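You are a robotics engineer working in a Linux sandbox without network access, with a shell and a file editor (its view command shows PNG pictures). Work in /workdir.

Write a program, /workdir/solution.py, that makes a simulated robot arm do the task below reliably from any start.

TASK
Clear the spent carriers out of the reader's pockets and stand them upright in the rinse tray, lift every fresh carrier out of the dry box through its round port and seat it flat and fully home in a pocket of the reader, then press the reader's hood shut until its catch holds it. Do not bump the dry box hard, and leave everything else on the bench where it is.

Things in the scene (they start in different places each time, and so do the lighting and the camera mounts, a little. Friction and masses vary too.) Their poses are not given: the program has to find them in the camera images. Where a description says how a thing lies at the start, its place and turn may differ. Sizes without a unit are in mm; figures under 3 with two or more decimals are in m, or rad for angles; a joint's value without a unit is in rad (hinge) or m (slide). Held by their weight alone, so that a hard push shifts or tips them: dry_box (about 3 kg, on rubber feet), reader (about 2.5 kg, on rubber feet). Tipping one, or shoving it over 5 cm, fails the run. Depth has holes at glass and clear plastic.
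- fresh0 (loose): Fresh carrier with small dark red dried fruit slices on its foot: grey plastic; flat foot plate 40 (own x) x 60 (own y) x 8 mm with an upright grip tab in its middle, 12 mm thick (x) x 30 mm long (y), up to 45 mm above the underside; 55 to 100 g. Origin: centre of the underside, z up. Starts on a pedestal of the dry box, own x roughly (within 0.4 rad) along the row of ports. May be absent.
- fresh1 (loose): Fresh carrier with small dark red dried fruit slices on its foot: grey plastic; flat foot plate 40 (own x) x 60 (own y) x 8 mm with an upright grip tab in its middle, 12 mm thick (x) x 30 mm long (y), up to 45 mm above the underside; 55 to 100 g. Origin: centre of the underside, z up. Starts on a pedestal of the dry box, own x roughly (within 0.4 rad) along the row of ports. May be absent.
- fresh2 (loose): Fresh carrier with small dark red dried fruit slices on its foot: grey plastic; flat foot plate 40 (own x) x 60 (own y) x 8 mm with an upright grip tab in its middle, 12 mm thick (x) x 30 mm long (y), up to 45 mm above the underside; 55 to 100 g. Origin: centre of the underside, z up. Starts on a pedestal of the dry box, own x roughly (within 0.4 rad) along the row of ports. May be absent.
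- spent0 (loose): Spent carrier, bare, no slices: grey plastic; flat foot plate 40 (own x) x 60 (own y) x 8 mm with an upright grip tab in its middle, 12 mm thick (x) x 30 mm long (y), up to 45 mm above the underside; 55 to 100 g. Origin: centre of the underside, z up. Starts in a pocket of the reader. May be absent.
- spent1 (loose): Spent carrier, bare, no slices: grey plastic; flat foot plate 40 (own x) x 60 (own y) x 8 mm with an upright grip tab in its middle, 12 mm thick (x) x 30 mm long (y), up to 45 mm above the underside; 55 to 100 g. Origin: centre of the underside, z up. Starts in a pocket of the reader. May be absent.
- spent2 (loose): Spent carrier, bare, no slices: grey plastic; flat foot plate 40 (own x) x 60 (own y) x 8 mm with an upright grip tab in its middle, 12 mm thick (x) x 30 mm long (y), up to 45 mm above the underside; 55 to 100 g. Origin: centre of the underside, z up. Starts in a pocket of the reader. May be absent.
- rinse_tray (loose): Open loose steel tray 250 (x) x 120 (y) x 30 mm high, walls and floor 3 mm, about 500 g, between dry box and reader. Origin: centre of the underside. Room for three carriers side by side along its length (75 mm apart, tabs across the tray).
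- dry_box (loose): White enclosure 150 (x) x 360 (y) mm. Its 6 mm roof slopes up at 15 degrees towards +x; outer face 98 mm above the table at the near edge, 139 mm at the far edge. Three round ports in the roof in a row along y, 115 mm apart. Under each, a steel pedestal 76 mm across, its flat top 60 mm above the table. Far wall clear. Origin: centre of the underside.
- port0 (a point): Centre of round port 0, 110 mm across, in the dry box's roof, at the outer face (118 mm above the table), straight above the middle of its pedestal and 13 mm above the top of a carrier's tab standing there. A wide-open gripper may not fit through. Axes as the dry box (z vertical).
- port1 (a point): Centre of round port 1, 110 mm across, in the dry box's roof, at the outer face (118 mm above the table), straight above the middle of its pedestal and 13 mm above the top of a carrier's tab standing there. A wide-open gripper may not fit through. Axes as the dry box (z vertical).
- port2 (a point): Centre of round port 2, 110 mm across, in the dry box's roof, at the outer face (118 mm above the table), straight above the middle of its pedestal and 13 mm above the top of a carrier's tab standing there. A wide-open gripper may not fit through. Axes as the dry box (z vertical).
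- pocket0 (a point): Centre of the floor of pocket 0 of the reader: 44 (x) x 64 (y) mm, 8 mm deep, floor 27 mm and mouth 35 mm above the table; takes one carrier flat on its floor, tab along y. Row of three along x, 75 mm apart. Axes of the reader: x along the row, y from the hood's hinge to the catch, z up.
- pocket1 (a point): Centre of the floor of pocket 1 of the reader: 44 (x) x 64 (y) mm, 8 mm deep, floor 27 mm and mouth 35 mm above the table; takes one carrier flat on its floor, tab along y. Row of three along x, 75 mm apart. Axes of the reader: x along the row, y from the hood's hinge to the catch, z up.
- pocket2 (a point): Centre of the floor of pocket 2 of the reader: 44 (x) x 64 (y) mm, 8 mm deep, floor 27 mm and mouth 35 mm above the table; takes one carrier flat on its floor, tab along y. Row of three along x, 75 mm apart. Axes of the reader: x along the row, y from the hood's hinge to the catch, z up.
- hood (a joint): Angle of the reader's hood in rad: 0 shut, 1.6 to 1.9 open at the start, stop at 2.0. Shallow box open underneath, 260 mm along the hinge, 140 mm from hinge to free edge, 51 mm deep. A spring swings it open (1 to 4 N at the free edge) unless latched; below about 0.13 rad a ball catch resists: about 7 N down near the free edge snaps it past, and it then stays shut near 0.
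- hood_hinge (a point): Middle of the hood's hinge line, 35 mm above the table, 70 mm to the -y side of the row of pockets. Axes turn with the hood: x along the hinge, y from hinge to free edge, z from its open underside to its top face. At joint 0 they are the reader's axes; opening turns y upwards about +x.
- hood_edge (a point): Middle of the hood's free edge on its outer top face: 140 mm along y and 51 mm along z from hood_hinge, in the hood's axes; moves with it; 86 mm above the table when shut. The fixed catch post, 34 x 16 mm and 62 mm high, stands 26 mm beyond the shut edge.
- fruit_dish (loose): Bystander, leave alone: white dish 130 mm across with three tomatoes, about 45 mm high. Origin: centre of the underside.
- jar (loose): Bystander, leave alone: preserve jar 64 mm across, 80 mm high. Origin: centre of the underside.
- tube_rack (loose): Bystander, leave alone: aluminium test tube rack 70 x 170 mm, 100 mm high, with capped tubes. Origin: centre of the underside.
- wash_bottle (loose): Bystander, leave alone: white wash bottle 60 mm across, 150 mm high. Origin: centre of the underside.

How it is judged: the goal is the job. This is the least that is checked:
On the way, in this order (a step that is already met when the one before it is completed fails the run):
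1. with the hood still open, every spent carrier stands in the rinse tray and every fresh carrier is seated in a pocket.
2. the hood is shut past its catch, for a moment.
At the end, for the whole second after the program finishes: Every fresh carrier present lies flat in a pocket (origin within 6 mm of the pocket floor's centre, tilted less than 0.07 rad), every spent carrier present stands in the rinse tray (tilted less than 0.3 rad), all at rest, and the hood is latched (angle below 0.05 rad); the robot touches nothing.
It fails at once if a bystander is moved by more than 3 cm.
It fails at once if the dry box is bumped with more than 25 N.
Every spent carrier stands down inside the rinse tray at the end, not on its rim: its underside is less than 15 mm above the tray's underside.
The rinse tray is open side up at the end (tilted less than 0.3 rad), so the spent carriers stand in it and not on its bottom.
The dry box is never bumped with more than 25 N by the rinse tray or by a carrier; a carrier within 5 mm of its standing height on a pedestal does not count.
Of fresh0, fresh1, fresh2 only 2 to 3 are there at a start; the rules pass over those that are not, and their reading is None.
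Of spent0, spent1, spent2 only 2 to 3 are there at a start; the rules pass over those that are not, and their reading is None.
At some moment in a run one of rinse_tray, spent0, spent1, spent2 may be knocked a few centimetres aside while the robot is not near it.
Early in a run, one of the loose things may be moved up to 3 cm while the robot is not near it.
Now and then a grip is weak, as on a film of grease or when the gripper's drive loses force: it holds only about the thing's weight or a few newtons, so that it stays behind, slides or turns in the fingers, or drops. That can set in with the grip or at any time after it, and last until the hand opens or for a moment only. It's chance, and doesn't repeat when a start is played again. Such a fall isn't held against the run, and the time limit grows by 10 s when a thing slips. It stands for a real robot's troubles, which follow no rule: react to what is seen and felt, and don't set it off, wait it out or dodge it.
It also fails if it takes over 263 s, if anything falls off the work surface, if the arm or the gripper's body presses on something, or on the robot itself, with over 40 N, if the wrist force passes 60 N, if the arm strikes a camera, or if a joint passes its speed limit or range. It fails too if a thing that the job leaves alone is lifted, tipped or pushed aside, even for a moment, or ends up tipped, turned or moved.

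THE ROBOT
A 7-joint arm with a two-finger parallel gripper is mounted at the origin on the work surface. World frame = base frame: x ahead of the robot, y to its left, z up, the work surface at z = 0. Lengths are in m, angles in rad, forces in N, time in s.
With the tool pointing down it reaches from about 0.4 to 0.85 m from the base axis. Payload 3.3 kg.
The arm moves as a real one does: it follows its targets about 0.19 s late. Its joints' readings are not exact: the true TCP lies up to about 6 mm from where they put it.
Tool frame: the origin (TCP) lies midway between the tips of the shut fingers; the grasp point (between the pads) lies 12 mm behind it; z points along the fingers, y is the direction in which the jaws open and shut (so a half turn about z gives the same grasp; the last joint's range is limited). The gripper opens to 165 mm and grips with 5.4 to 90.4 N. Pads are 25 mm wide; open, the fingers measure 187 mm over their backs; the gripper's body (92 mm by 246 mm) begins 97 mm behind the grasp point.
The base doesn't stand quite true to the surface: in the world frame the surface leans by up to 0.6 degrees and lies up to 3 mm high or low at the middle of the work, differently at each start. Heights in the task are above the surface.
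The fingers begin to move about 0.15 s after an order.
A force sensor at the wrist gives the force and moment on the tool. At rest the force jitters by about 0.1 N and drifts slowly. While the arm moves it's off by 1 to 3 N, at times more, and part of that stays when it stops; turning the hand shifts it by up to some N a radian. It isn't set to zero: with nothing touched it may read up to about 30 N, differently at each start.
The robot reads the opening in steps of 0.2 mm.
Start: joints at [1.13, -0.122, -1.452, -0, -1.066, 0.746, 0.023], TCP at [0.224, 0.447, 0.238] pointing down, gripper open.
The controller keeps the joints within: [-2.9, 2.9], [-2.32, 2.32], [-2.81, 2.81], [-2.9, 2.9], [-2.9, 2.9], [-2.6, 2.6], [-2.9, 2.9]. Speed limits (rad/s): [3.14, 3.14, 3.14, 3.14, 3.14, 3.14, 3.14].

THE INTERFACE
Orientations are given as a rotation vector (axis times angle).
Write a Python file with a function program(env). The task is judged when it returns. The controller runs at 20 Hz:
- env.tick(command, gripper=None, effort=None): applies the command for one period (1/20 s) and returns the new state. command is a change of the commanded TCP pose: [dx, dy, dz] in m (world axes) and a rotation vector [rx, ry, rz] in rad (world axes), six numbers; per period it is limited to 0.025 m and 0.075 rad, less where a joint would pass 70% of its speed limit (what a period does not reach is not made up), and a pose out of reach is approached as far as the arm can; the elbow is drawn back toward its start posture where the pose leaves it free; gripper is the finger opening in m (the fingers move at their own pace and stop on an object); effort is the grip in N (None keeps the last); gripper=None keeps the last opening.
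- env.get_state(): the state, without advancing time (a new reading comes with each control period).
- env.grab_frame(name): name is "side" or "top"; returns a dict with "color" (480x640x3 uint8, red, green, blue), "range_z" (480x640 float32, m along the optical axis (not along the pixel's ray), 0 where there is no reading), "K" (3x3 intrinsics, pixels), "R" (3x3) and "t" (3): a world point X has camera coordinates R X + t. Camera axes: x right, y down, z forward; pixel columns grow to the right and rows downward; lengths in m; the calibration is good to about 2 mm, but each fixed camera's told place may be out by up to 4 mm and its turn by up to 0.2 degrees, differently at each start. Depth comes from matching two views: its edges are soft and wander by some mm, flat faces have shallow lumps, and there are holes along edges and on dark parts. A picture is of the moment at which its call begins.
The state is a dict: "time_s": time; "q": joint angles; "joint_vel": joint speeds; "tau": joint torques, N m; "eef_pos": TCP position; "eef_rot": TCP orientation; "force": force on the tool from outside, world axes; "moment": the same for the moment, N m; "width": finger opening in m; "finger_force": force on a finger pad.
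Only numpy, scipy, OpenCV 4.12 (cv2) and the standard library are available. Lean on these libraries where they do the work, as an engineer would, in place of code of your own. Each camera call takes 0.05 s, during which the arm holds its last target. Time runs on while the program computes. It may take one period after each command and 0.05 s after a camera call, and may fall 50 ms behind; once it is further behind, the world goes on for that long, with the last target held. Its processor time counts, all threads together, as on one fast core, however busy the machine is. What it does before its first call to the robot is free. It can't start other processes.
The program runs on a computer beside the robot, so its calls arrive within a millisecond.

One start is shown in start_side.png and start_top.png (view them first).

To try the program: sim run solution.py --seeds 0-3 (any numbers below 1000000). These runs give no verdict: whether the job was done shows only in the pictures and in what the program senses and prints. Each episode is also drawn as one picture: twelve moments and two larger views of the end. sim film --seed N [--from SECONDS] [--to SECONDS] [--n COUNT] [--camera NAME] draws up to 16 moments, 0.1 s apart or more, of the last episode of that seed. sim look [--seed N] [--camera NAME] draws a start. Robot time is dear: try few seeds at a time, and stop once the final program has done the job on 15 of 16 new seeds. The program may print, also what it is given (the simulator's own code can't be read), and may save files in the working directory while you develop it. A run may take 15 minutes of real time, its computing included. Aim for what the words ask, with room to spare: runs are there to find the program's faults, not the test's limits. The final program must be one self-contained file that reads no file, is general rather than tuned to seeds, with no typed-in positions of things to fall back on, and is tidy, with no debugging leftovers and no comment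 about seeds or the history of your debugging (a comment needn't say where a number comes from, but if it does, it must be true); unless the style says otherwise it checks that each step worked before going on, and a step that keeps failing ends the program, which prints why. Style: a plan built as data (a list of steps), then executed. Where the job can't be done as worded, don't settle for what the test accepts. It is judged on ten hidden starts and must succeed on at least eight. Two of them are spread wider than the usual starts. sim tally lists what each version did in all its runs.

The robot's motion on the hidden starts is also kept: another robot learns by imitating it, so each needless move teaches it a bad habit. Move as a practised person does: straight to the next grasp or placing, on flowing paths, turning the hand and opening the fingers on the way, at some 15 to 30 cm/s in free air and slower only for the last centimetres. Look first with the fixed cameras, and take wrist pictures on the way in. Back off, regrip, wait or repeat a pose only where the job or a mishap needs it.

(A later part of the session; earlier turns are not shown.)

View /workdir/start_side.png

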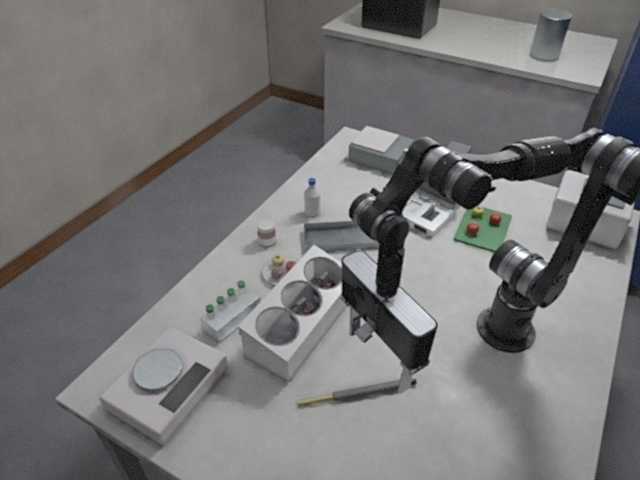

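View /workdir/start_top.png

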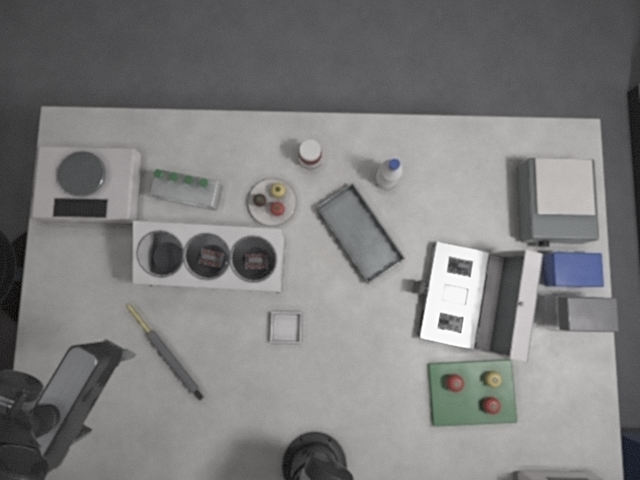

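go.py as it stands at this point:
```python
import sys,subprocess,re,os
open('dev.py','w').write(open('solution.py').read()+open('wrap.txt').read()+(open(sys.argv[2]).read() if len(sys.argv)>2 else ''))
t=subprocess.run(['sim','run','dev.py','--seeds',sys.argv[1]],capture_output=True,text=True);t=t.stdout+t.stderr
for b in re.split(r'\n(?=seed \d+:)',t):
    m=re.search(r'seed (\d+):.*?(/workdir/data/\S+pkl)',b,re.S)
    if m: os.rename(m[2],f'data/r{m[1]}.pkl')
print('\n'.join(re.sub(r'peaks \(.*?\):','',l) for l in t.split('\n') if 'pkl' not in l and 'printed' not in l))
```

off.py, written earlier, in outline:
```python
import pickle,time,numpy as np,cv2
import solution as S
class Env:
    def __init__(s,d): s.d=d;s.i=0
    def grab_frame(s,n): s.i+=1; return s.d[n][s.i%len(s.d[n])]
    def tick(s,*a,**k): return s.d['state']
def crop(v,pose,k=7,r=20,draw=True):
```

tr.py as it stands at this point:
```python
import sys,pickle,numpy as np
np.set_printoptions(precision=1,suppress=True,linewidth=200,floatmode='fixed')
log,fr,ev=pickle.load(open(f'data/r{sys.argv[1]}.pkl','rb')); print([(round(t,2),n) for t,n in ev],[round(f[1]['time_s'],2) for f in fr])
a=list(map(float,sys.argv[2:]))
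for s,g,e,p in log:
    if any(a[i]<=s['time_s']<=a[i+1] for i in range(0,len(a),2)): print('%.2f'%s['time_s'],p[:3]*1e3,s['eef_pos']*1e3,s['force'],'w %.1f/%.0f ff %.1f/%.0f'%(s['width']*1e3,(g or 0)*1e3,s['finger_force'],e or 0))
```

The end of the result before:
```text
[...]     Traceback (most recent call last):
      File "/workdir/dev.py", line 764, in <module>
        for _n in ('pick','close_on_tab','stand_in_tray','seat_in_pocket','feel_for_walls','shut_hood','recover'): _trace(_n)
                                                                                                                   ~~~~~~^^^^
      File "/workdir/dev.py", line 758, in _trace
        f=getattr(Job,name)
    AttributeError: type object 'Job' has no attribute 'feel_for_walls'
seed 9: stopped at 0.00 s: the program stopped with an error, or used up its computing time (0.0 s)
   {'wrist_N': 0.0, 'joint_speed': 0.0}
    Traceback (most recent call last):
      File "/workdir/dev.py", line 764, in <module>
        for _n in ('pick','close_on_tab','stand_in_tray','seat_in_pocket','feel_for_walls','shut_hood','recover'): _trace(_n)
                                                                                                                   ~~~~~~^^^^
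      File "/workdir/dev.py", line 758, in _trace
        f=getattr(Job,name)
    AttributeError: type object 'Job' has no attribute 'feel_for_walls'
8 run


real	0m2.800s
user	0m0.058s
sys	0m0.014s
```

```bash
cd /workdir; sed -i "s/'feel_for_walls'/'slide_into_corner','lay_flat'/; s/: _trace(_n)/: hasattr(Job,_n) and _trace(_n)/" wrap.txt; time python3 go.py 2-9
```

```text
seed 2: ran (45.16 s, 0.26 s of it while the program computed)
   {'wrist_N': 23.52, 'joint_speed': 0.26}
        z 3.3
      19.5-25.8 seat aim [0.3 0.  0. ] seat [ 2.6 -1.7  0. ]
        z 3.2
      30.0-36.8 seat aim [0.3 0.  0. ] seat [ 2.5 -1.   0. ]
    done: carriers swapped and hood latched
seed 3: ran (20.37 s, 0.38 s of it while the program computed)
   {'wrist_N': 8.96, 'joint_speed': 0.3}
    the reader has moved
    15.1 s: pick (spent carrier from pocket 2): the carrier is not where it was
    stopped: no recovery
seed 4: ran (24.47 s, 0.33 s of it while the program computed)
   {'wrist_N': 8.92, 'joint_speed': 0.37}
    the tray has moved
    18.9 s: seat_in_pocket (fresh carrier from port 0): the carrier slipped out of the fingers
    stopped: no recovery
seed 5: ran (17.31 s, 0.26 s of it while the program computed)
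   {'wrist_N': 5.91, 'joint_speed': 0.3}
    12.8 s: stand_in_tray (spent carrier from pocket 2): the carrier slipped out of the fingers
    stopped: no recovery
seed 6: ran (53.98 s, 0.28 s of it while the program computed)
   {'wrist_N': 24.26, 'joint_speed': 0.3}
    the tray has moved
        z -0.5
      26.7-33.4 seat aim [ 2.7 -0.   0. ] seat [ 4.8 -2.8  0. ]
        z -0.9
      38.3-45.6 seat aim [ 2.7 -0.   0. ] seat [ 4.9 -3.1  0. ]
    done: carriers swapped and hood latched
seed 7: ran (22.49 s, 0.29 s of it while the program computed)
   {'wrist_N': 8.67, 'joint_speed': 0.29}
    17.8 s: stand_in_tray (spent carrier from pocket 2): the carrier slipped out of the fingers
    stopped: no recovery
seed 8: ran (27.47 s, 0.23 s of it while the program computed)
   {'wrist_N': 46.83, 'joint_speed': 0.29}
    22.4 s: stand_in_tray (spent carrier from pocket 2): the hand met something on its way
    stopped: no recovery
seed 9: ran (19.51 s, 0.31 s of it while the program computed)
   {'wrist_N': 9.12, 'joint_speed': 0.28}
    the reader has moved
    14.4 s: pick (spent carrier from pocket 2): the carrier is not where it was
    stopped: no recovery
seed 2 drawn, picture: /workdir/pics/film_35_2.png
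seed 3 drawn, picture: /workdir/pics/film_35_3.png
seed 4 drawn, picture: /workdir/pics/film_35_4.png
seed 5 drawn, picture: /workdir/pics/film_35_5.png
seed 6 drawn, picture: /workdir/pics/film_35_6.png
seed 7 drawn, picture: /workdir/pics/film_35_7.png
seed 8 drawn, picture: /workdir/pics/film_35_8.png
seed 9 drawn, picture: /workdir/pics/film_35_9.png
8 run


real	1m23.013s
user	0m0.052s
sys	0m0.015s
```

```bash
cd /workdir; for s in 2 3 4 5 6 7 8 9; do cp data/r$s.pkl data/keep$s.pkl; done; python3 - <<'E'
import pickle,numpy as np,cv2
from off import sheet
ims=[]
def c(f): return cv2.resize(f[2]['color'][150:380,90:560,::-1],None,fx=2,fy=2,interpolation=cv2.INTER_CUBIC)
for s in (4,5,7,8):
    log,fr,ev=pickle.load(open(f'data/r{s}.pkl','rb')); ims.append(c(fr[-2]))
for s in (3,9,8,4):
    log,fr,ev=pickle.load(open(f'data/r{s}.pkl','rb')); ims.append(c(fr[-9]))
sheet(ims,2)
E
python3 tr.py 4 18.1 19; python3 tr.py 5 11.3 12.9; python3 tr.py 7 16.9 17.9;  python3 tr.py 8 19.6 22.9
```

View /workdir/m0.png

```text
[(0.15, 'pick'), (4.44, 'close_on_tab'), (5.09, 'stand_in_tray'), (8.6, 'pick'), (10.9, 'close_on_tab'), (11.55, 'stand_in_tray'), (15.1, 'pick'), (17.95, 'close_on_tab'), (18.45, 'seat_in_pocket'), (18.9, 'recover')] [0.05, 0.1, 0.2, 0.25, 0.3, 2.39, 5.14, 8.65, 11.6, 15.15, 22.75, 22.8, 22.85, 22.9, 22.95, 23.0, 23.05, 23.1]
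18.10 [478.9 179.3  81.0] [480.2 179.9  86.6] [-7.1 -0.8 -2.4] w 34.0/22 ff 0.0/8
18.15 [478.9 179.3  81.0] [480.3 179.8  85.7] [-6.9 -0.6 -2.1] w 31.5/18 ff 0.0/8
18.20 [478.9 179.3  81.0] [480.4 179.8  85.2] [-7.0 -0.7 -2.3] w 28.1/14 ff 0.0/8
18.25 [478.9 179.3  81.0] [480.5 179.8  85.0] [-7.2 -0.7 -2.3] w 24.3/10 ff 0.0/8
18.30 [478.9 179.3  81.0] [480.6 179.7  84.8] [-7.3 -0.9 -2.4] w 20.3/6 ff 0.0/8
18.35 [478.9 179.3  81.0] [480.6 179.7  84.7] [-7.0 -0.8 -2.2] w 16.4/2 ff 0.0/8
18.40 [478.9 179.3  81.0] [480.6 179.7  84.7] [-7.4 -0.4 -1.9] w 12.2/0 ff 0.1/8
18.45 [478.9 179.3  81.0] [480.6 179.7  84.7] [-7.5 -0.7 -1.3] w 11.7/0 ff 55.0/55
18.50 [478.9 179.3  82.8] [480.6 179.7  84.7] [-7.4 -0.8 -1.3] w 11.7/0 ff 55.0/55
18.55 [478.9 179.3  85.0] [480.6 179.7  84.7] [-7.3 -0.8 -1.4] w 11.7/0 ff 55.0/55
18.60 [478.9 179.3  89.1] [480.6 179.7  84.7] [-7.3 -0.7 -1.5] w 11.7/0 ff 55.0/55
18.65 [478.9 179.3  93.9] [480.5 179.7  84.7] [-7.1 -0.7 -3.4] w 11.9/0 ff 13.1/55
18.70 [478.9 179.3 100.5] [480.3 179.6  85.9] [-7.4 -0.6 -3.6] w 12.1/0 ff 4.2/55
18.75 [478.9 179.3 109.0] [480.2 179.5  88.8] [-7.1 -0.7 -3.7] w 12.1/0 ff 3.6/55
18.80 [478.9 179.3 119.4] [480.2 179.4  93.5] [-7.3 -1.0 -4.1] w 12.1/0 ff 3.6/55
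18.85 [478.9 179.3 131.8] [480.3 179.5 100.0] [-7.0 -0.6 -4.4] w 11.9/0 ff 3.5/55
18.90 [478.9 179.3 145.2] [480.4 179.5 108.2] [-7.7 -1.3 -3.0] w 7.2/0 ff 0.0/55
18.95 [478.9 179.3 145.2] [480.6 179.6 118.2] [-7.0 -1.0 -2.9] w 2.5/40 ff 0.0/55
19.00 [478.9 179.3 145.2] [480.9 179.7 128.7] [-7.1 -0.4  0.0] w 0.9/40 ff 0.0/55
[(0.15, 'pick'), (4.62, 'close_on_tab'), (5.28, 'stand_in_tray'), (9.07, 'pick'), (11.68, 'close_on_tab'), (12.32, 'stand_in_tray'), (12.82, 'recover')] [0.05, 0.1, 0.2, 0.25, 0.3, 2.62, 5.33, 9.12, 12.38, 15.57, 15.62, 15.68, 15.72, 15.78, 15.82, 15.88, 15.93]
11.32 [ 543.3 -369.9   66.7] [ 545.1 -371.7   82.2] [ 1.1 -8.3 -1.6] w 43.9/44 ff 0.0/8
11.38 [ 543.3 -369.9   63.7] [ 545.0 -371.5   76.9] [ 0.8 -7.5 -2.2] w 43.9/44 ff 0.0/8
11.43 [ 543.3 -369.9   60.7] [ 545.1 -371.3   72.4] [ 0.5 -7.8 -1.3] w 43.9/44 ff 0.0/8
11.47 [ 543.3 -369.9   57.7] [ 545.3 -370.9   68.4] [ 0.3 -7.6 -1.3] w 43.9/44 ff 0.0/8
11.53 [ 543.3 -369.9   54.7] [ 545.6 -370.4   64.8] [ 0.6 -7.7 -1.7] w 43.9/44 ff 0.0/8
11.57 [ 543.3 -369.9   51.7] [ 546.0 -369.8   61.4] [ 1.2 -7.8 -1.4] w 43.9/44 ff 0.0/8
11.62 [ 543.3 -369.9   49.0] [ 546.5 -369.1   58.1] [ 2.2 -6.3 -1.0] w 43.9/44 ff 0.0/8
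11.68 [ 543.3 -369.9   48.0] [ 546.3 -369.2   55.0] [ 1.2 -7.8 -1.1] w 43.9/44 ff 0.0/8
11.72 [ 543.3 -369.9   48.0] [ 546.1 -369.3   52.0] [ 0.6 -8.0 -1.8] w 43.9/40 ff 0.0/8
11.78 [ 543.3 -369.9   48.0] [ 545.9 -369.1   49.6] [ 0.7 -8.0 -1.9] w 43.9/36 ff 0.0/8
11.82 [ 543.3 -369.9   48.0] [ 545.9 -368.9   48.0] [ 1.0 -7.4 -1.6] w 43.9/32 ff 0.0/8
11.88 [ 543.3 -369.9   48.0] [ 545.9 -369.0   47.0] [ 1.0 -8.2 -1.5] w 41.6/28 ff 0.0/8
11.93 [ 543.3 -369.9   48.0] [ 545.8 -369.3   46.6] [ 1.2 -7.6 -1.5] w 38.0/24 ff 0.0/8
11.97 [ 543.3 -369.9   48.0] [ 545.8 -369.5   46.3] [ 1.1 -7.6 -1.3] w 34.2/20 ff 0.0/8
12.03 [ 543.3 -369.9   48.0] [ 545.7 -369.8   46.2] [ 1.0 -7.6 -1.3] w 30.2/16 ff 0.0/8
12.07 [ 543.3 -369.9   48.0] [ 545.7 -369.9   46.1] [ 1.0 -7.5 -1.5] w 26.3/12 ff 0.0/8
12.12 [ 543.3 -369.9   48.0] [ 545.6 -370.1   46.1] [ 1.1 -7.7 -1.3] w 22.3/8 ff 0.0/8
12.18 [ 543.3 -369.9   48.0] [ 545.5 -370.2   46.0] [ 1.1 -7.8 -1.3] w 18.4/4 ff 0.0/8
12.22 [ 543.3 -369.9   48.0] [ 545.5 -370.3   46.0] [ 1.2 -7.6 -1.3] w 14.4/0 ff 0.0/8
12.28 [ 543.3 -369.9   48.0] [ 544.0 -369.5   46.0] [-0.5 -6.8  0.2] w 11.9/0 ff 8.0/8
12.32 [ 543.3 -369.9   48.0] [ 544.2 -369.7   46.0] [ 0.2 -7.8  1.0] w 11.7/0 ff 55.0/55
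12.43 [ 543.3 -369.9   49.5] [ 544.2 -369.7   46.0] [-0.8 -6.5  1.0] w 11.7/0 ff 55.0/55
12.47 [ 543.3 -369.9   52.0] [ 544.4 -369.8   45.9] [-0.5 -6.7 -0.4] w 11.9/0 ff 13.1/55
12.53 [ 543.3 -369.9   56.3] [ 544.6 -370.0   45.9] [ 0.7 -7.7 -1.3] w 12.1/0 ff 6.0/55
12.57 [ 543.3 -369.9   60.9] [ 544.6 -370.0   45.9] [ 0.5 -7.7 -2.2] w 12.1/0 ff 5.5/55
12.62 [ 543.3 -369.9   66.7] [ 544.6 -369.9   46.6] [ 0.9 -7.8 -3.2] w 12.1/0 ff 5.4/55
12.68 [ 543.3 -369.9   74.6] [ 544.6 -370.0   49.0] [ 1.1 -7.7 -3.6] w 12.1/0 ff 5.4/55
12.72 [ 543.3 -369.9   84.4] [ 544.6 -370.0   53.3] [ 1.4 -7.7 -3.2] w 11.9/0 ff 5.4/55
12.78 [ 543.3 -369.9   96.0] [ 544.6 -370.0   59.5] [ 1.3 -8.0 -2.6] w 11.9/0 ff 5.4/55
12.82 [ 543.3 -369.9  106.5] [ 544.7 -370.1   67.4] [ 1.2 -7.6 -2.8] w 6.3/0 ff 0.0/55
12.88 [ 543.3 -369.9  106.5] [ 544.9 -370.4   76.9] [ 0.8 -7.5 -2.6] w 2.2/40 ff 0.0/55
[(0.15, 'pick'), (4.5, 'close_on_tab'), (5.15, 'stand_in_tray'), (8.2, 'pick'), (10.35, 'close_on_tab'), (11.0, 'stand_in_tray'), (14.35, 'pick'), (16.55, 'close_on_tab'), (17.2, 'stand_in_tray'), (17.75, 'recover')] [0.05, 0.1, 0.2, 0.25, 0.3, 2.45, 5.2, 8.25, 11.05, 14.4, 17.25, 20.75, 20.8, 20.85, 20.9, 20.95, 21.0, 21.05, 21.1]
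16.90 [ 597.8 -286.1   48.0] [ 599.1 -285.5   46.7] [ 1.3 -5.4  0.7] w 30.2/16 ff 0.0/8
16.95 [ 597.8 -286.1   48.0] [ 599.0 -285.7   46.6] [ 1.1 -5.0  0.7] w 26.3/12 ff 0.0/8
17.00 [ 597.8 -286.1   48.0] [ 599.0 -285.9   46.5] [ 1.2 -5.5  0.7] w 22.3/8 ff 0.0/8
17.05 [ 597.8 -286.1   48.0] [ 598.9 -286.0   46.5] [ 1.3 -5.3  0.5] w 18.4/4 ff 0.0/8
17.10 [ 597.8 -286.1   48.0] [ 598.1 -285.9   46.5] [ 1.2 -5.4  0.2] w 14.4/0 ff 0.0/8
17.15 [ 597.8 -286.1   48.0] [ 597.2 -285.7   46.5] [ 0.1 -4.7  1.6] w 11.9/0 ff 8.0/8
17.20 [ 597.8 -286.1   48.0] [ 597.3 -285.8   46.4] [ 0.8 -5.2  2.0] w 11.7/0 ff 55.0/55
17.30 [ 597.8 -286.1   49.5] [ 597.3 -285.8   46.4] [-0.5 -4.5  3.0] w 11.7/0 ff 55.0/55
17.35 [ 597.8 -286.1   52.0] [ 597.4 -285.9   46.4] [-0.6 -4.8  1.9] w 11.9/0 ff 13.1/55
17.40 [ 597.8 -286.1   56.2] [ 597.9 -286.0   46.4] [ 1.0 -5.3  0.3] w 12.1/0 ff 2.8/55
17.45 [ 597.8 -286.1   60.8] [ 597.9 -286.1   46.4] [ 1.2 -5.4  0.2] w 12.1/0 ff 2.1/55
17.50 [ 597.8 -286.1   66.8] [ 597.9 -286.0   47.1] [ 1.0 -5.3 -1.2] w 12.1/0 ff 2.0/55
17.55 [ 597.8 -286.1   74.7] [ 597.9 -286.1   49.5] [ 1.3 -5.0 -1.2] w 12.1/0 ff 2.0/55
17.60 [ 597.8 -286.1   84.6] [ 597.9 -286.0   53.8] [ 1.1 -5.7 -1.1] w 12.1/0 ff 2.0/55
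17.65 [ 597.8 -286.1   96.2] [ 597.9 -286.0   60.0] [ 1.4 -5.6 -1.2] w 12.1/0 ff 2.0/55
17.70 [ 597.8 -286.1  106.6] [ 597.9 -286.1   67.9] [ 1.1 -5.2 -0.8] w 9.7/0 ff 0.0/55
17.75 [ 597.9 -286.0  115.0] [ 598.2 -286.3   77.4] [ 1.6 -4.8 -0.1] w 3.4/0 ff 0.0/55
17.80 [ 597.9 -286.0  115.0] [ 598.6 -286.6   87.6] [ 1.6 -5.0  0.6] w 1.3/40 ff 0.0/55
17.85 [ 597.9 -286.0  115.0] [ 599.3 -287.0   97.3] [ 0.9 -5.3  0.9] w 0.5/40 ff 0.0/55
17.90 [ 597.9 -286.0  115.0] [ 600.0 -287.3  104.5] [ 1.6 -5.2  2.3] w 0.5/40 ff 0.0/55
[(0.15, 'pick'), (4.62, 'close_on_tab'), (5.28, 'stand_in_tray'), (8.93, 'pick'), (11.57, 'close_on_tab'), (12.22, 'stand_in_tray'), (16.07, 'pick'), (18.93, 'close_on_tab'), (19.57, 'stand_in_tray'), (22.38, 'recover')] [0.05, 0.1, 0.2, 0.25, 0.3, 2.62, 5.33, 8.97, 12.28, 16.12, 20.32, 25.82, 25.88, 25.93, 25.98, 26.02, 26.07, 26.12, 26.18]
19.62 [ 543.6 -395.5   49.5] [ 544.8 -394.8   53.9] [0.6 0.4 5.7] w 11.7/0 ff 55.0/55
19.68 [ 543.6 -395.5   52.1] [ 544.7 -394.8   53.9] [0.5 0.3 5.6] w 11.7/0 ff 55.0/55
19.73 [ 543.6 -395.5   56.4] [ 544.8 -394.8   53.9] [0.6 0.2 5.7] w 11.7/0 ff 55.0/55
19.77 [ 543.6 -395.5   60.9] [ 544.7 -394.8   53.9] [0.6 0.1 4.8] w 11.7/0 ff 55.0/55
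19.82 [ 543.6 -395.5   66.8] [ 544.5 -394.7   54.7] [ 0.6 -0.1  3.6] w 11.7/0 ff 55.0/55
19.88 [ 543.6 -395.5   74.8] [ 543.8 -394.1   57.0] [0.4 0.4 3.3] w 11.7/0 ff 55.0/55
19.93 [ 543.6 -395.5   84.7] [ 543.3 -393.8   61.2] [0.6 0.3 3.4] w 11.7/0 ff 55.0/55
19.98 [ 543.6 -395.5   96.3] [ 543.4 -393.8   67.3] [0.7 0.2 3.5] w 11.7/0 ff 55.0/55
20.02 [ 543.6 -395.5  107.0] [ 543.8 -394.1   75.2] [1.0 0.4 3.8] w 11.7/0 ff 55.0/55
20.07 [ 543.6 -395.5  115.6] [ 544.5 -394.6   84.7] [0.7 0.8 4.6] w 11.7/0 ff 55.0/55
20.12 [ 543.7 -394.1  122.5] [ 545.3 -395.2   95.1] [0.7 0.2 4.9] w 11.7/0 ff 55.0/55
20.18 [ 544.0 -389.4  128.7] [ 545.8 -395.5  105.3] [0.6 0.1 5.2] w 11.7/0 ff 55.0/55
20.23 [ 544.5 -381.8  133.8] [ 545.9 -395.3  114.6] [ 0.8 -0.7  5.0] w 11.7/0 ff 55.0/55
20.27 [ 545.1 -372.1  138.0] [ 546.0 -393.5  122.6] [ 0.2 -1.8  5.9] w 11.7/0 ff 55.0/55
20.43 [ 545.8 -361.4  141.3] [ 546.1 -377.8  138.9] [0.2 0.4 5.6] w 11.7/0 ff 55.0/55
20.48 [ 546.1 -350.7  143.7] [ 547.2 -372.8  141.9] [-0.1  0.1  4.1] w 11.7/0 ff 55.0/55
20.52 [ 545.9 -340.5  145.5] [ 549.4 -368.8  144.8] [ 2.5 -1.4  2.2] w 11.7/0 ff 55.0/55
20.57 [ 545.1 -330.8  147.0] [ 549.1 -363.1  147.3] [ 1.9 -0.4  4.8] w 11.7/0 ff 55.0/55
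20.62 [ 543.8 -321.6  148.0] [ 547.7 -355.9  149.3] [-0.1 -2.9  4.9] w 11.7/0 ff 55.0/55
20.68 [ 541.9 -312.8  148.8] [ 547.8 -345.9  150.8] [ 1.4 -0.7  4.5] w 11.7/0 ff 55.0/55
20.73 [ 539.7 -304.4  149.3] [ 547.5 -335.8  152.1] [ 1.5 -0.2  4.8] w 11.7/0 ff 55.0/55
20.77 [ 537.0 -296.4  149.7] [ 546.9 -325.8  153.4] [1.1 0.3 4.5] w 11.7/0 ff 55.0/55
20.82 [ 534.0 -288.7  149.8] [ 546.0 -316.0  154.4] [3.1 1.0 4.4] w 11.7/0 ff 55.0/55
20.88 [ 530.6 -281.2  149.7] [ 544.0 -307.4  155.1] [1.7 0.0 4.7] w 11.7/0 ff 55.0/55
20.93 [ 527.0 -274.0  149.5] [ 541.6 -299.1  155.7] [1.9 0.2 4.5] w 11.7/0 ff 55.0/55
20.98 [ 523.2 -267.0  149.1] [ 538.8 -291.2  156.0] [ 1.3 -0.8  5.0] w 11.7/0 ff 55.0/55
21.02 [ 519.2 -260.2  148.5] [ 535.7 -283.5  156.1] [1.5 0.4 5.2] w 11.7/0 ff 55.0/55
21.07 [ 515.1 -253.5  147.8] [ 532.3 -276.1  156.0] [1.6 0.5 4.5] w 11.7/0 ff 55.0/55
21.12 [ 510.9 -246.8  147.0] [ 528.7 -268.9  155.8] [ 1.3 -0.0  4.3] w 11.7/0 ff 55.0/55
21.18 [ 506.7 -240.2  146.0] [ 524.9 -261.9  155.4] [ 2.8 -0.5  4.7] w 11.7/0 ff 55.0/55
21.23 [ 502.5 -233.6  144.9] [ 520.9 -255.0  154.8] [ 2.7 -0.5  4.8] w 11.7/0 ff 55.0/55
21.27 [ 498.3 -227.0  143.6] [ 516.8 -248.3  154.1] [ 2.5 -0.5  4.9] w 11.7/0 ff 55.0/55
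21.32 [ 494.3 -220.3  142.1] [ 512.7 -241.6  153.2] [2.1 0.3 5.5] w 11.7/0 ff 55.0/55
21.38 [ 490.4 -213.4  140.5] [ 508.5 -234.9  152.2] [2.1 0.2 4.3] w 11.7/0 ff 55.0/55
21.43 [ 486.6 -206.5  138.7] [ 504.3 -228.2  151.0] [2.0 0.0 4.4] w 11.7/0 ff 55.0/55
21.48 [ 483.2 -199.3  136.7] [ 500.3 -221.6  149.7] [ 2.5 -0.8  4.8] w 11.7/0 ff 55.0/55
21.52 [ 479.9 -191.9  134.5] [ 496.3 -214.9  148.2] [ 2.2 -0.5  5.0] w 11.7/0 ff 55.0/55
21.57 [ 477.1 -184.2  132.1] [ 492.3 -208.3  146.5] [ 2.3 -0.5  4.8] w 11.7/0 ff 55.0/55
21.62 [ 474.5 -176.2  129.3] [ 488.6 -201.7  144.6] [2.8 0.1 4.1] w 11.7/0 ff 55.0/55
21.68 [ 472.4 -167.9  126.2] [ 484.9 -195.1  142.5] [ 2.3 -1.5  5.0] w 11.7/0 ff 55.0/55
21.73 [ 470.7 -159.4  122.7] [ 481.9 -187.4  140.2] [2.2 0.2 4.3] w 11.7/0 ff 55.0/55
21.77 [ 469.6 -150.5  118.6] [ 479.1 -179.5  137.5] [ 2.9 -0.5  4.4] w 11.7/0 ff 55.0/55
21.82 [ 468.9 -141.4  113.7] [ 476.6 -171.4  134.5] [3.1 0.3 4.5] w 11.7/0 ff 55.0/55
21.88 [ 468.7 -132.9  108.0] [ 474.4 -162.9  131.1] [2.0 0.4 5.4] w 11.7/0 ff 55.0/55
21.93 [ 468.8 -126.2  101.7] [ 472.4 -154.2  127.2] [2.6 0.4 5.2] w 11.7/0 ff 55.0/55
21.98 [ 469.0 -122.1   94.8] [ 471.3 -145.7  122.6] [2.8 0.1 4.6] w 11.7/0 ff 55.0/55
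22.02 [ 469.0 -121.3   87.4] [ 470.8 -137.4  117.3] [3.9 0.7 5.2] w 11.7/0 ff 55.0/55
22.07 [ 469.0 -121.3   78.1] [ 470.5 -129.5  111.1] [4.3 5.4 4.5] w 11.7/0 ff 55.0/55
22.12 [ 469.0 -121.3   69.0] [ 470.4 -125.4  104.2] [3.2 0.7 4.4] w 11.7/0 ff 55.0/55
22.18 [ 469.0 -121.3   62.0] [ 470.6 -122.8   97.0] [3.1 1.0 5.1] w 11.7/0 ff 55.0/55
22.23 [ 469.0 -121.3   56.9] [ 470.9 -121.5   89.3] [3.1 0.5 4.4] w 11.7/0 ff 55.0/55
22.27 [ 469.0 -121.3   53.6] [ 471.1 -121.0   81.5] [3.9 0.6 3.9] w 11.7/0 ff 55.0/55
22.32 [ 469.0 -121.3   50.6] [ 471.2 -120.9   75.2] [ 0.8  2.5 34.1] w 11.7/0 ff 55.0/55
22.38 [ 470.6 -121.2   70.6] [ 471.7 -121.1   74.9] [-3.9  4.2 59.1] w 11.7/0 ff 55.1/55
22.43 [ 470.6 -121.2   70.6] [ 471.7 -121.1   75.0] [-4.8  4.1 53.8] w 11.7/40 ff 55.0/55
22.48 [ 470.6 -121.2   70.6] [ 472.2 -121.3   75.1] [-1.7  1.2 28.7] w 11.7/40 ff 55.0/55
22.52 [ 470.6 -121.2   70.6] [ 472.5 -121.4   75.2] [ 0.2  1.7 19.9] w 11.7/40 ff 55.0/55
22.57 [ 470.6 -121.2   70.6] [ 473.6 -121.5   74.4] [3.7 0.5 3.9] w 17.5/40 ff 0.0/55
22.62 [ 470.6 -121.2   70.6] [ 473.9 -121.4   74.1] [3.7 0.6 5.4] w 28.1/40 ff 0.0/55
22.68 [ 470.6 -121.2   70.6] [ 472.9 -121.0   73.8] [3.6 0.5 5.0] w 35.8/40 ff 0.0/55
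22.73 [ 470.6 -121.2   70.6] [ 472.2 -120.7   73.8] [3.3 0.2 5.1] w 38.5/40 ff 0.0/55
22.77 [ 470.6 -121.2   71.6] [ 471.9 -120.4   74.0] [3.4 0.1 5.1] w 39.4/40 ff 0.0/55
22.82 [ 470.6 -121.2   74.5] [ 471.9 -120.3   74.3] [3.4 0.3 4.9] w 39.8/40 ff 0.0/55
22.88 [ 470.6 -121.2   78.9] [ 471.9 -120.3   75.0] [3.5 0.5 4.5] w 40.0/40 ff 0.0/55
```

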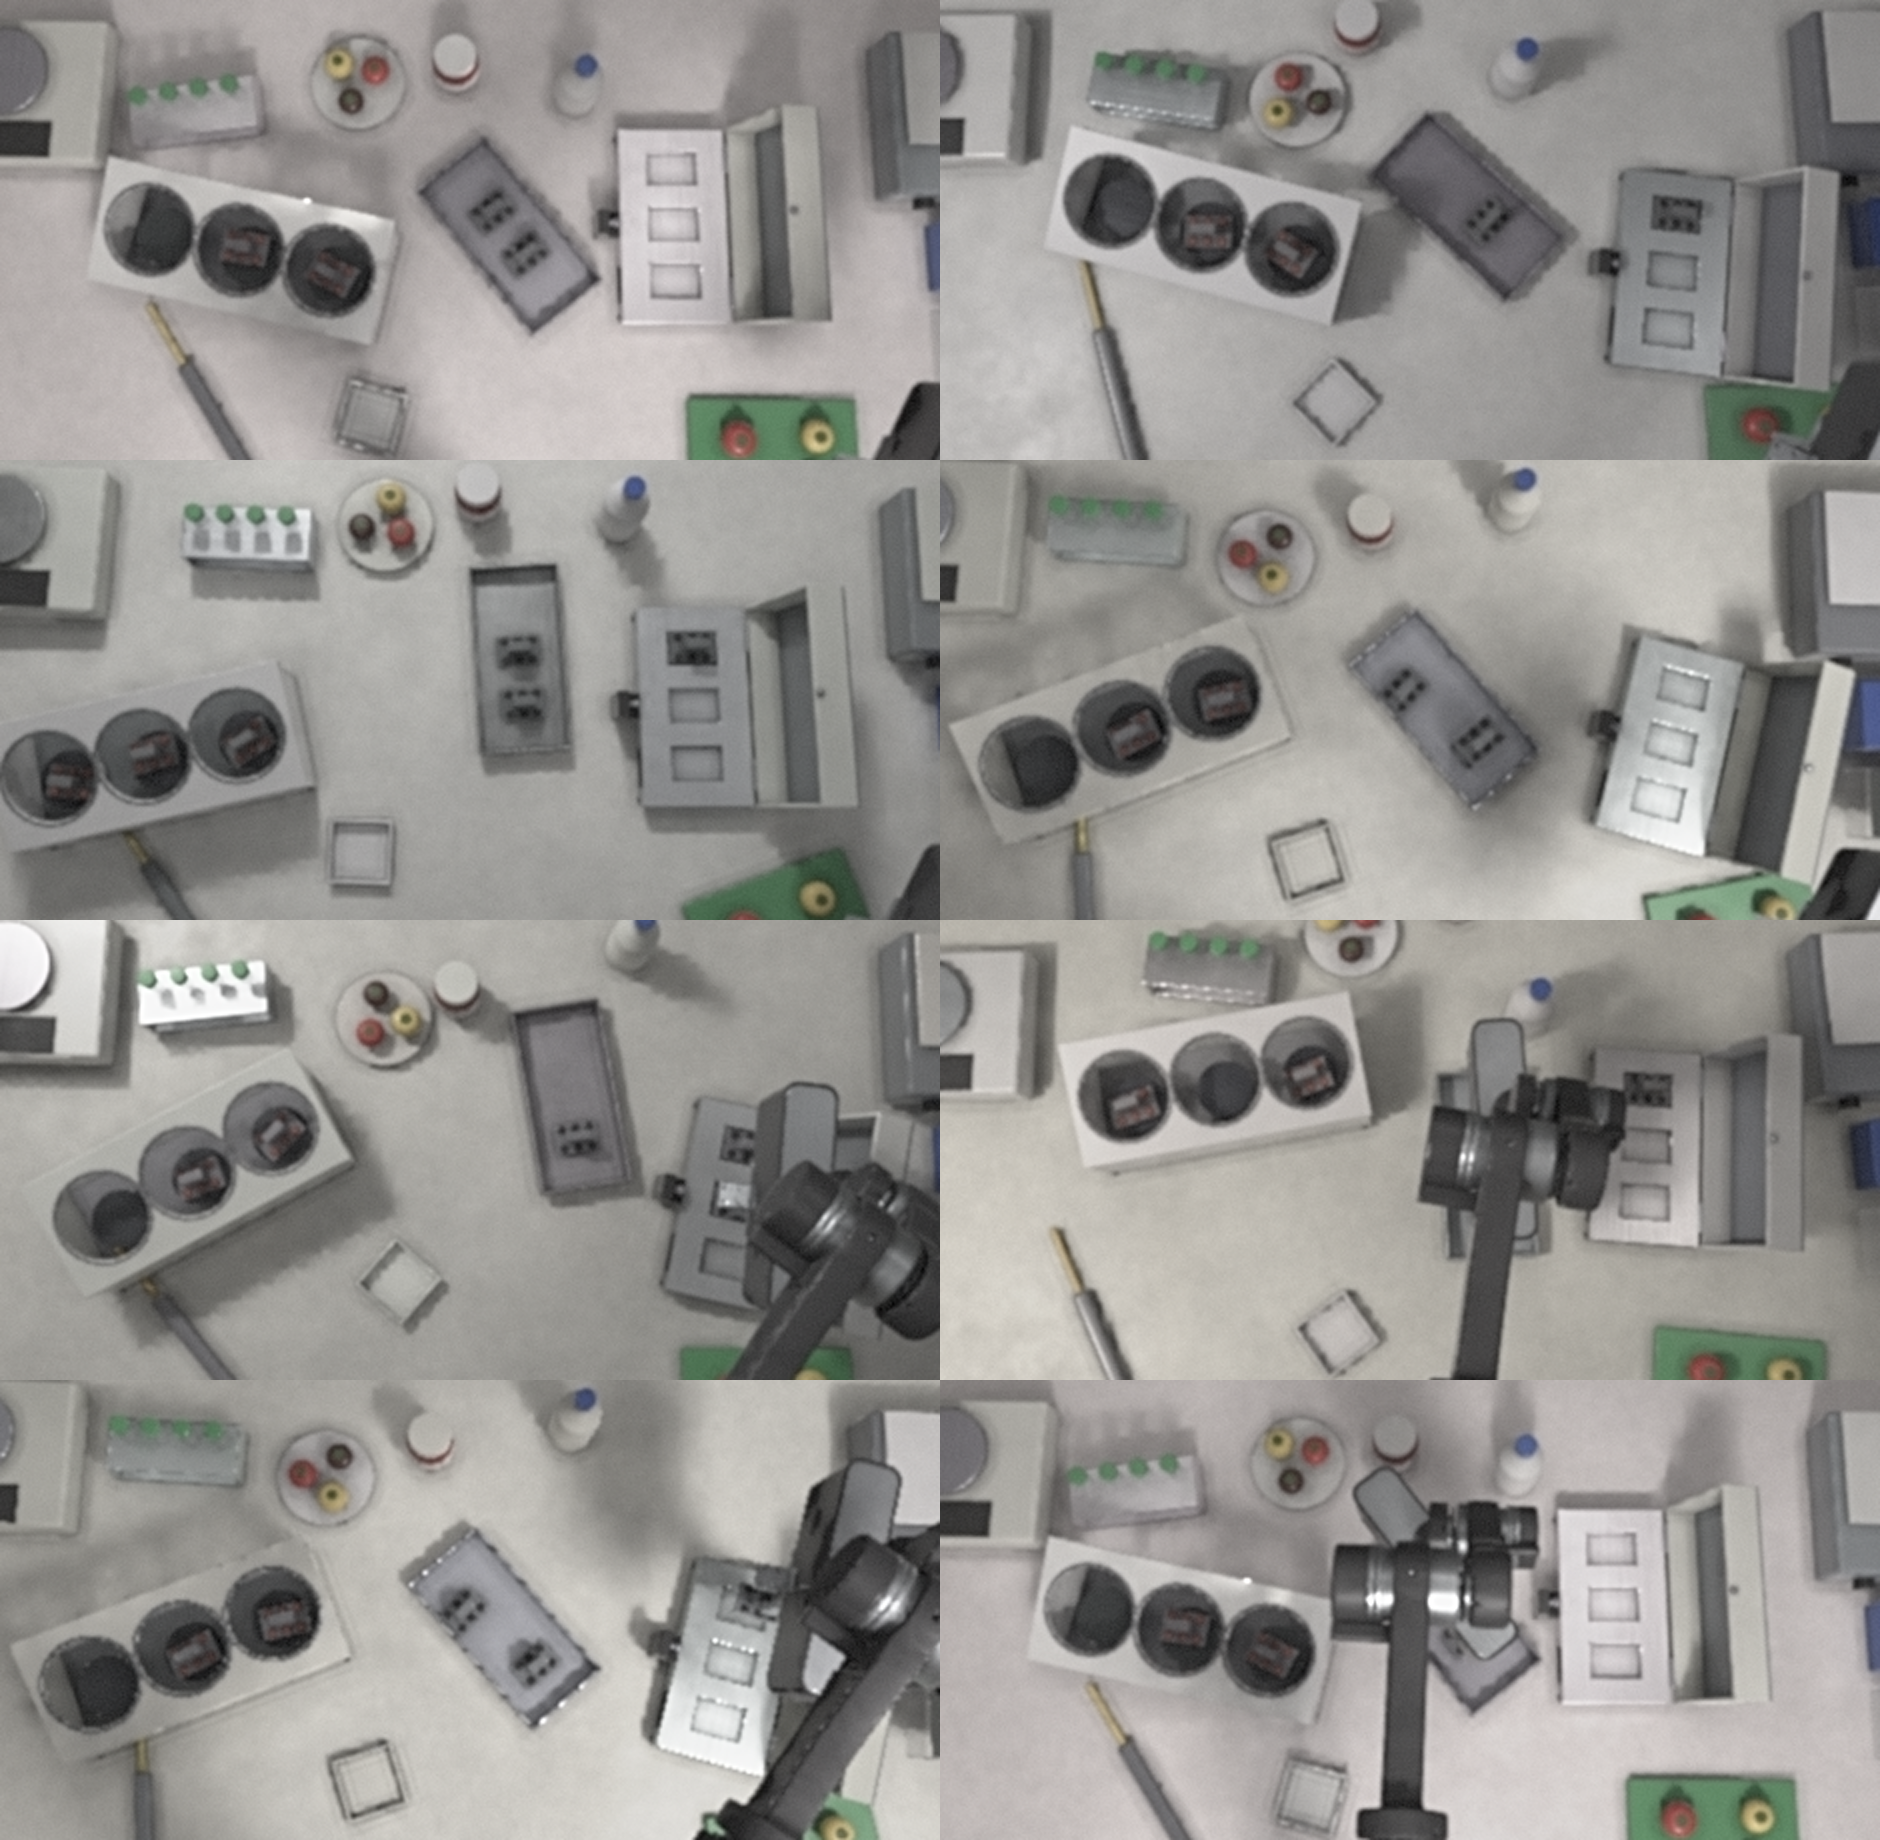

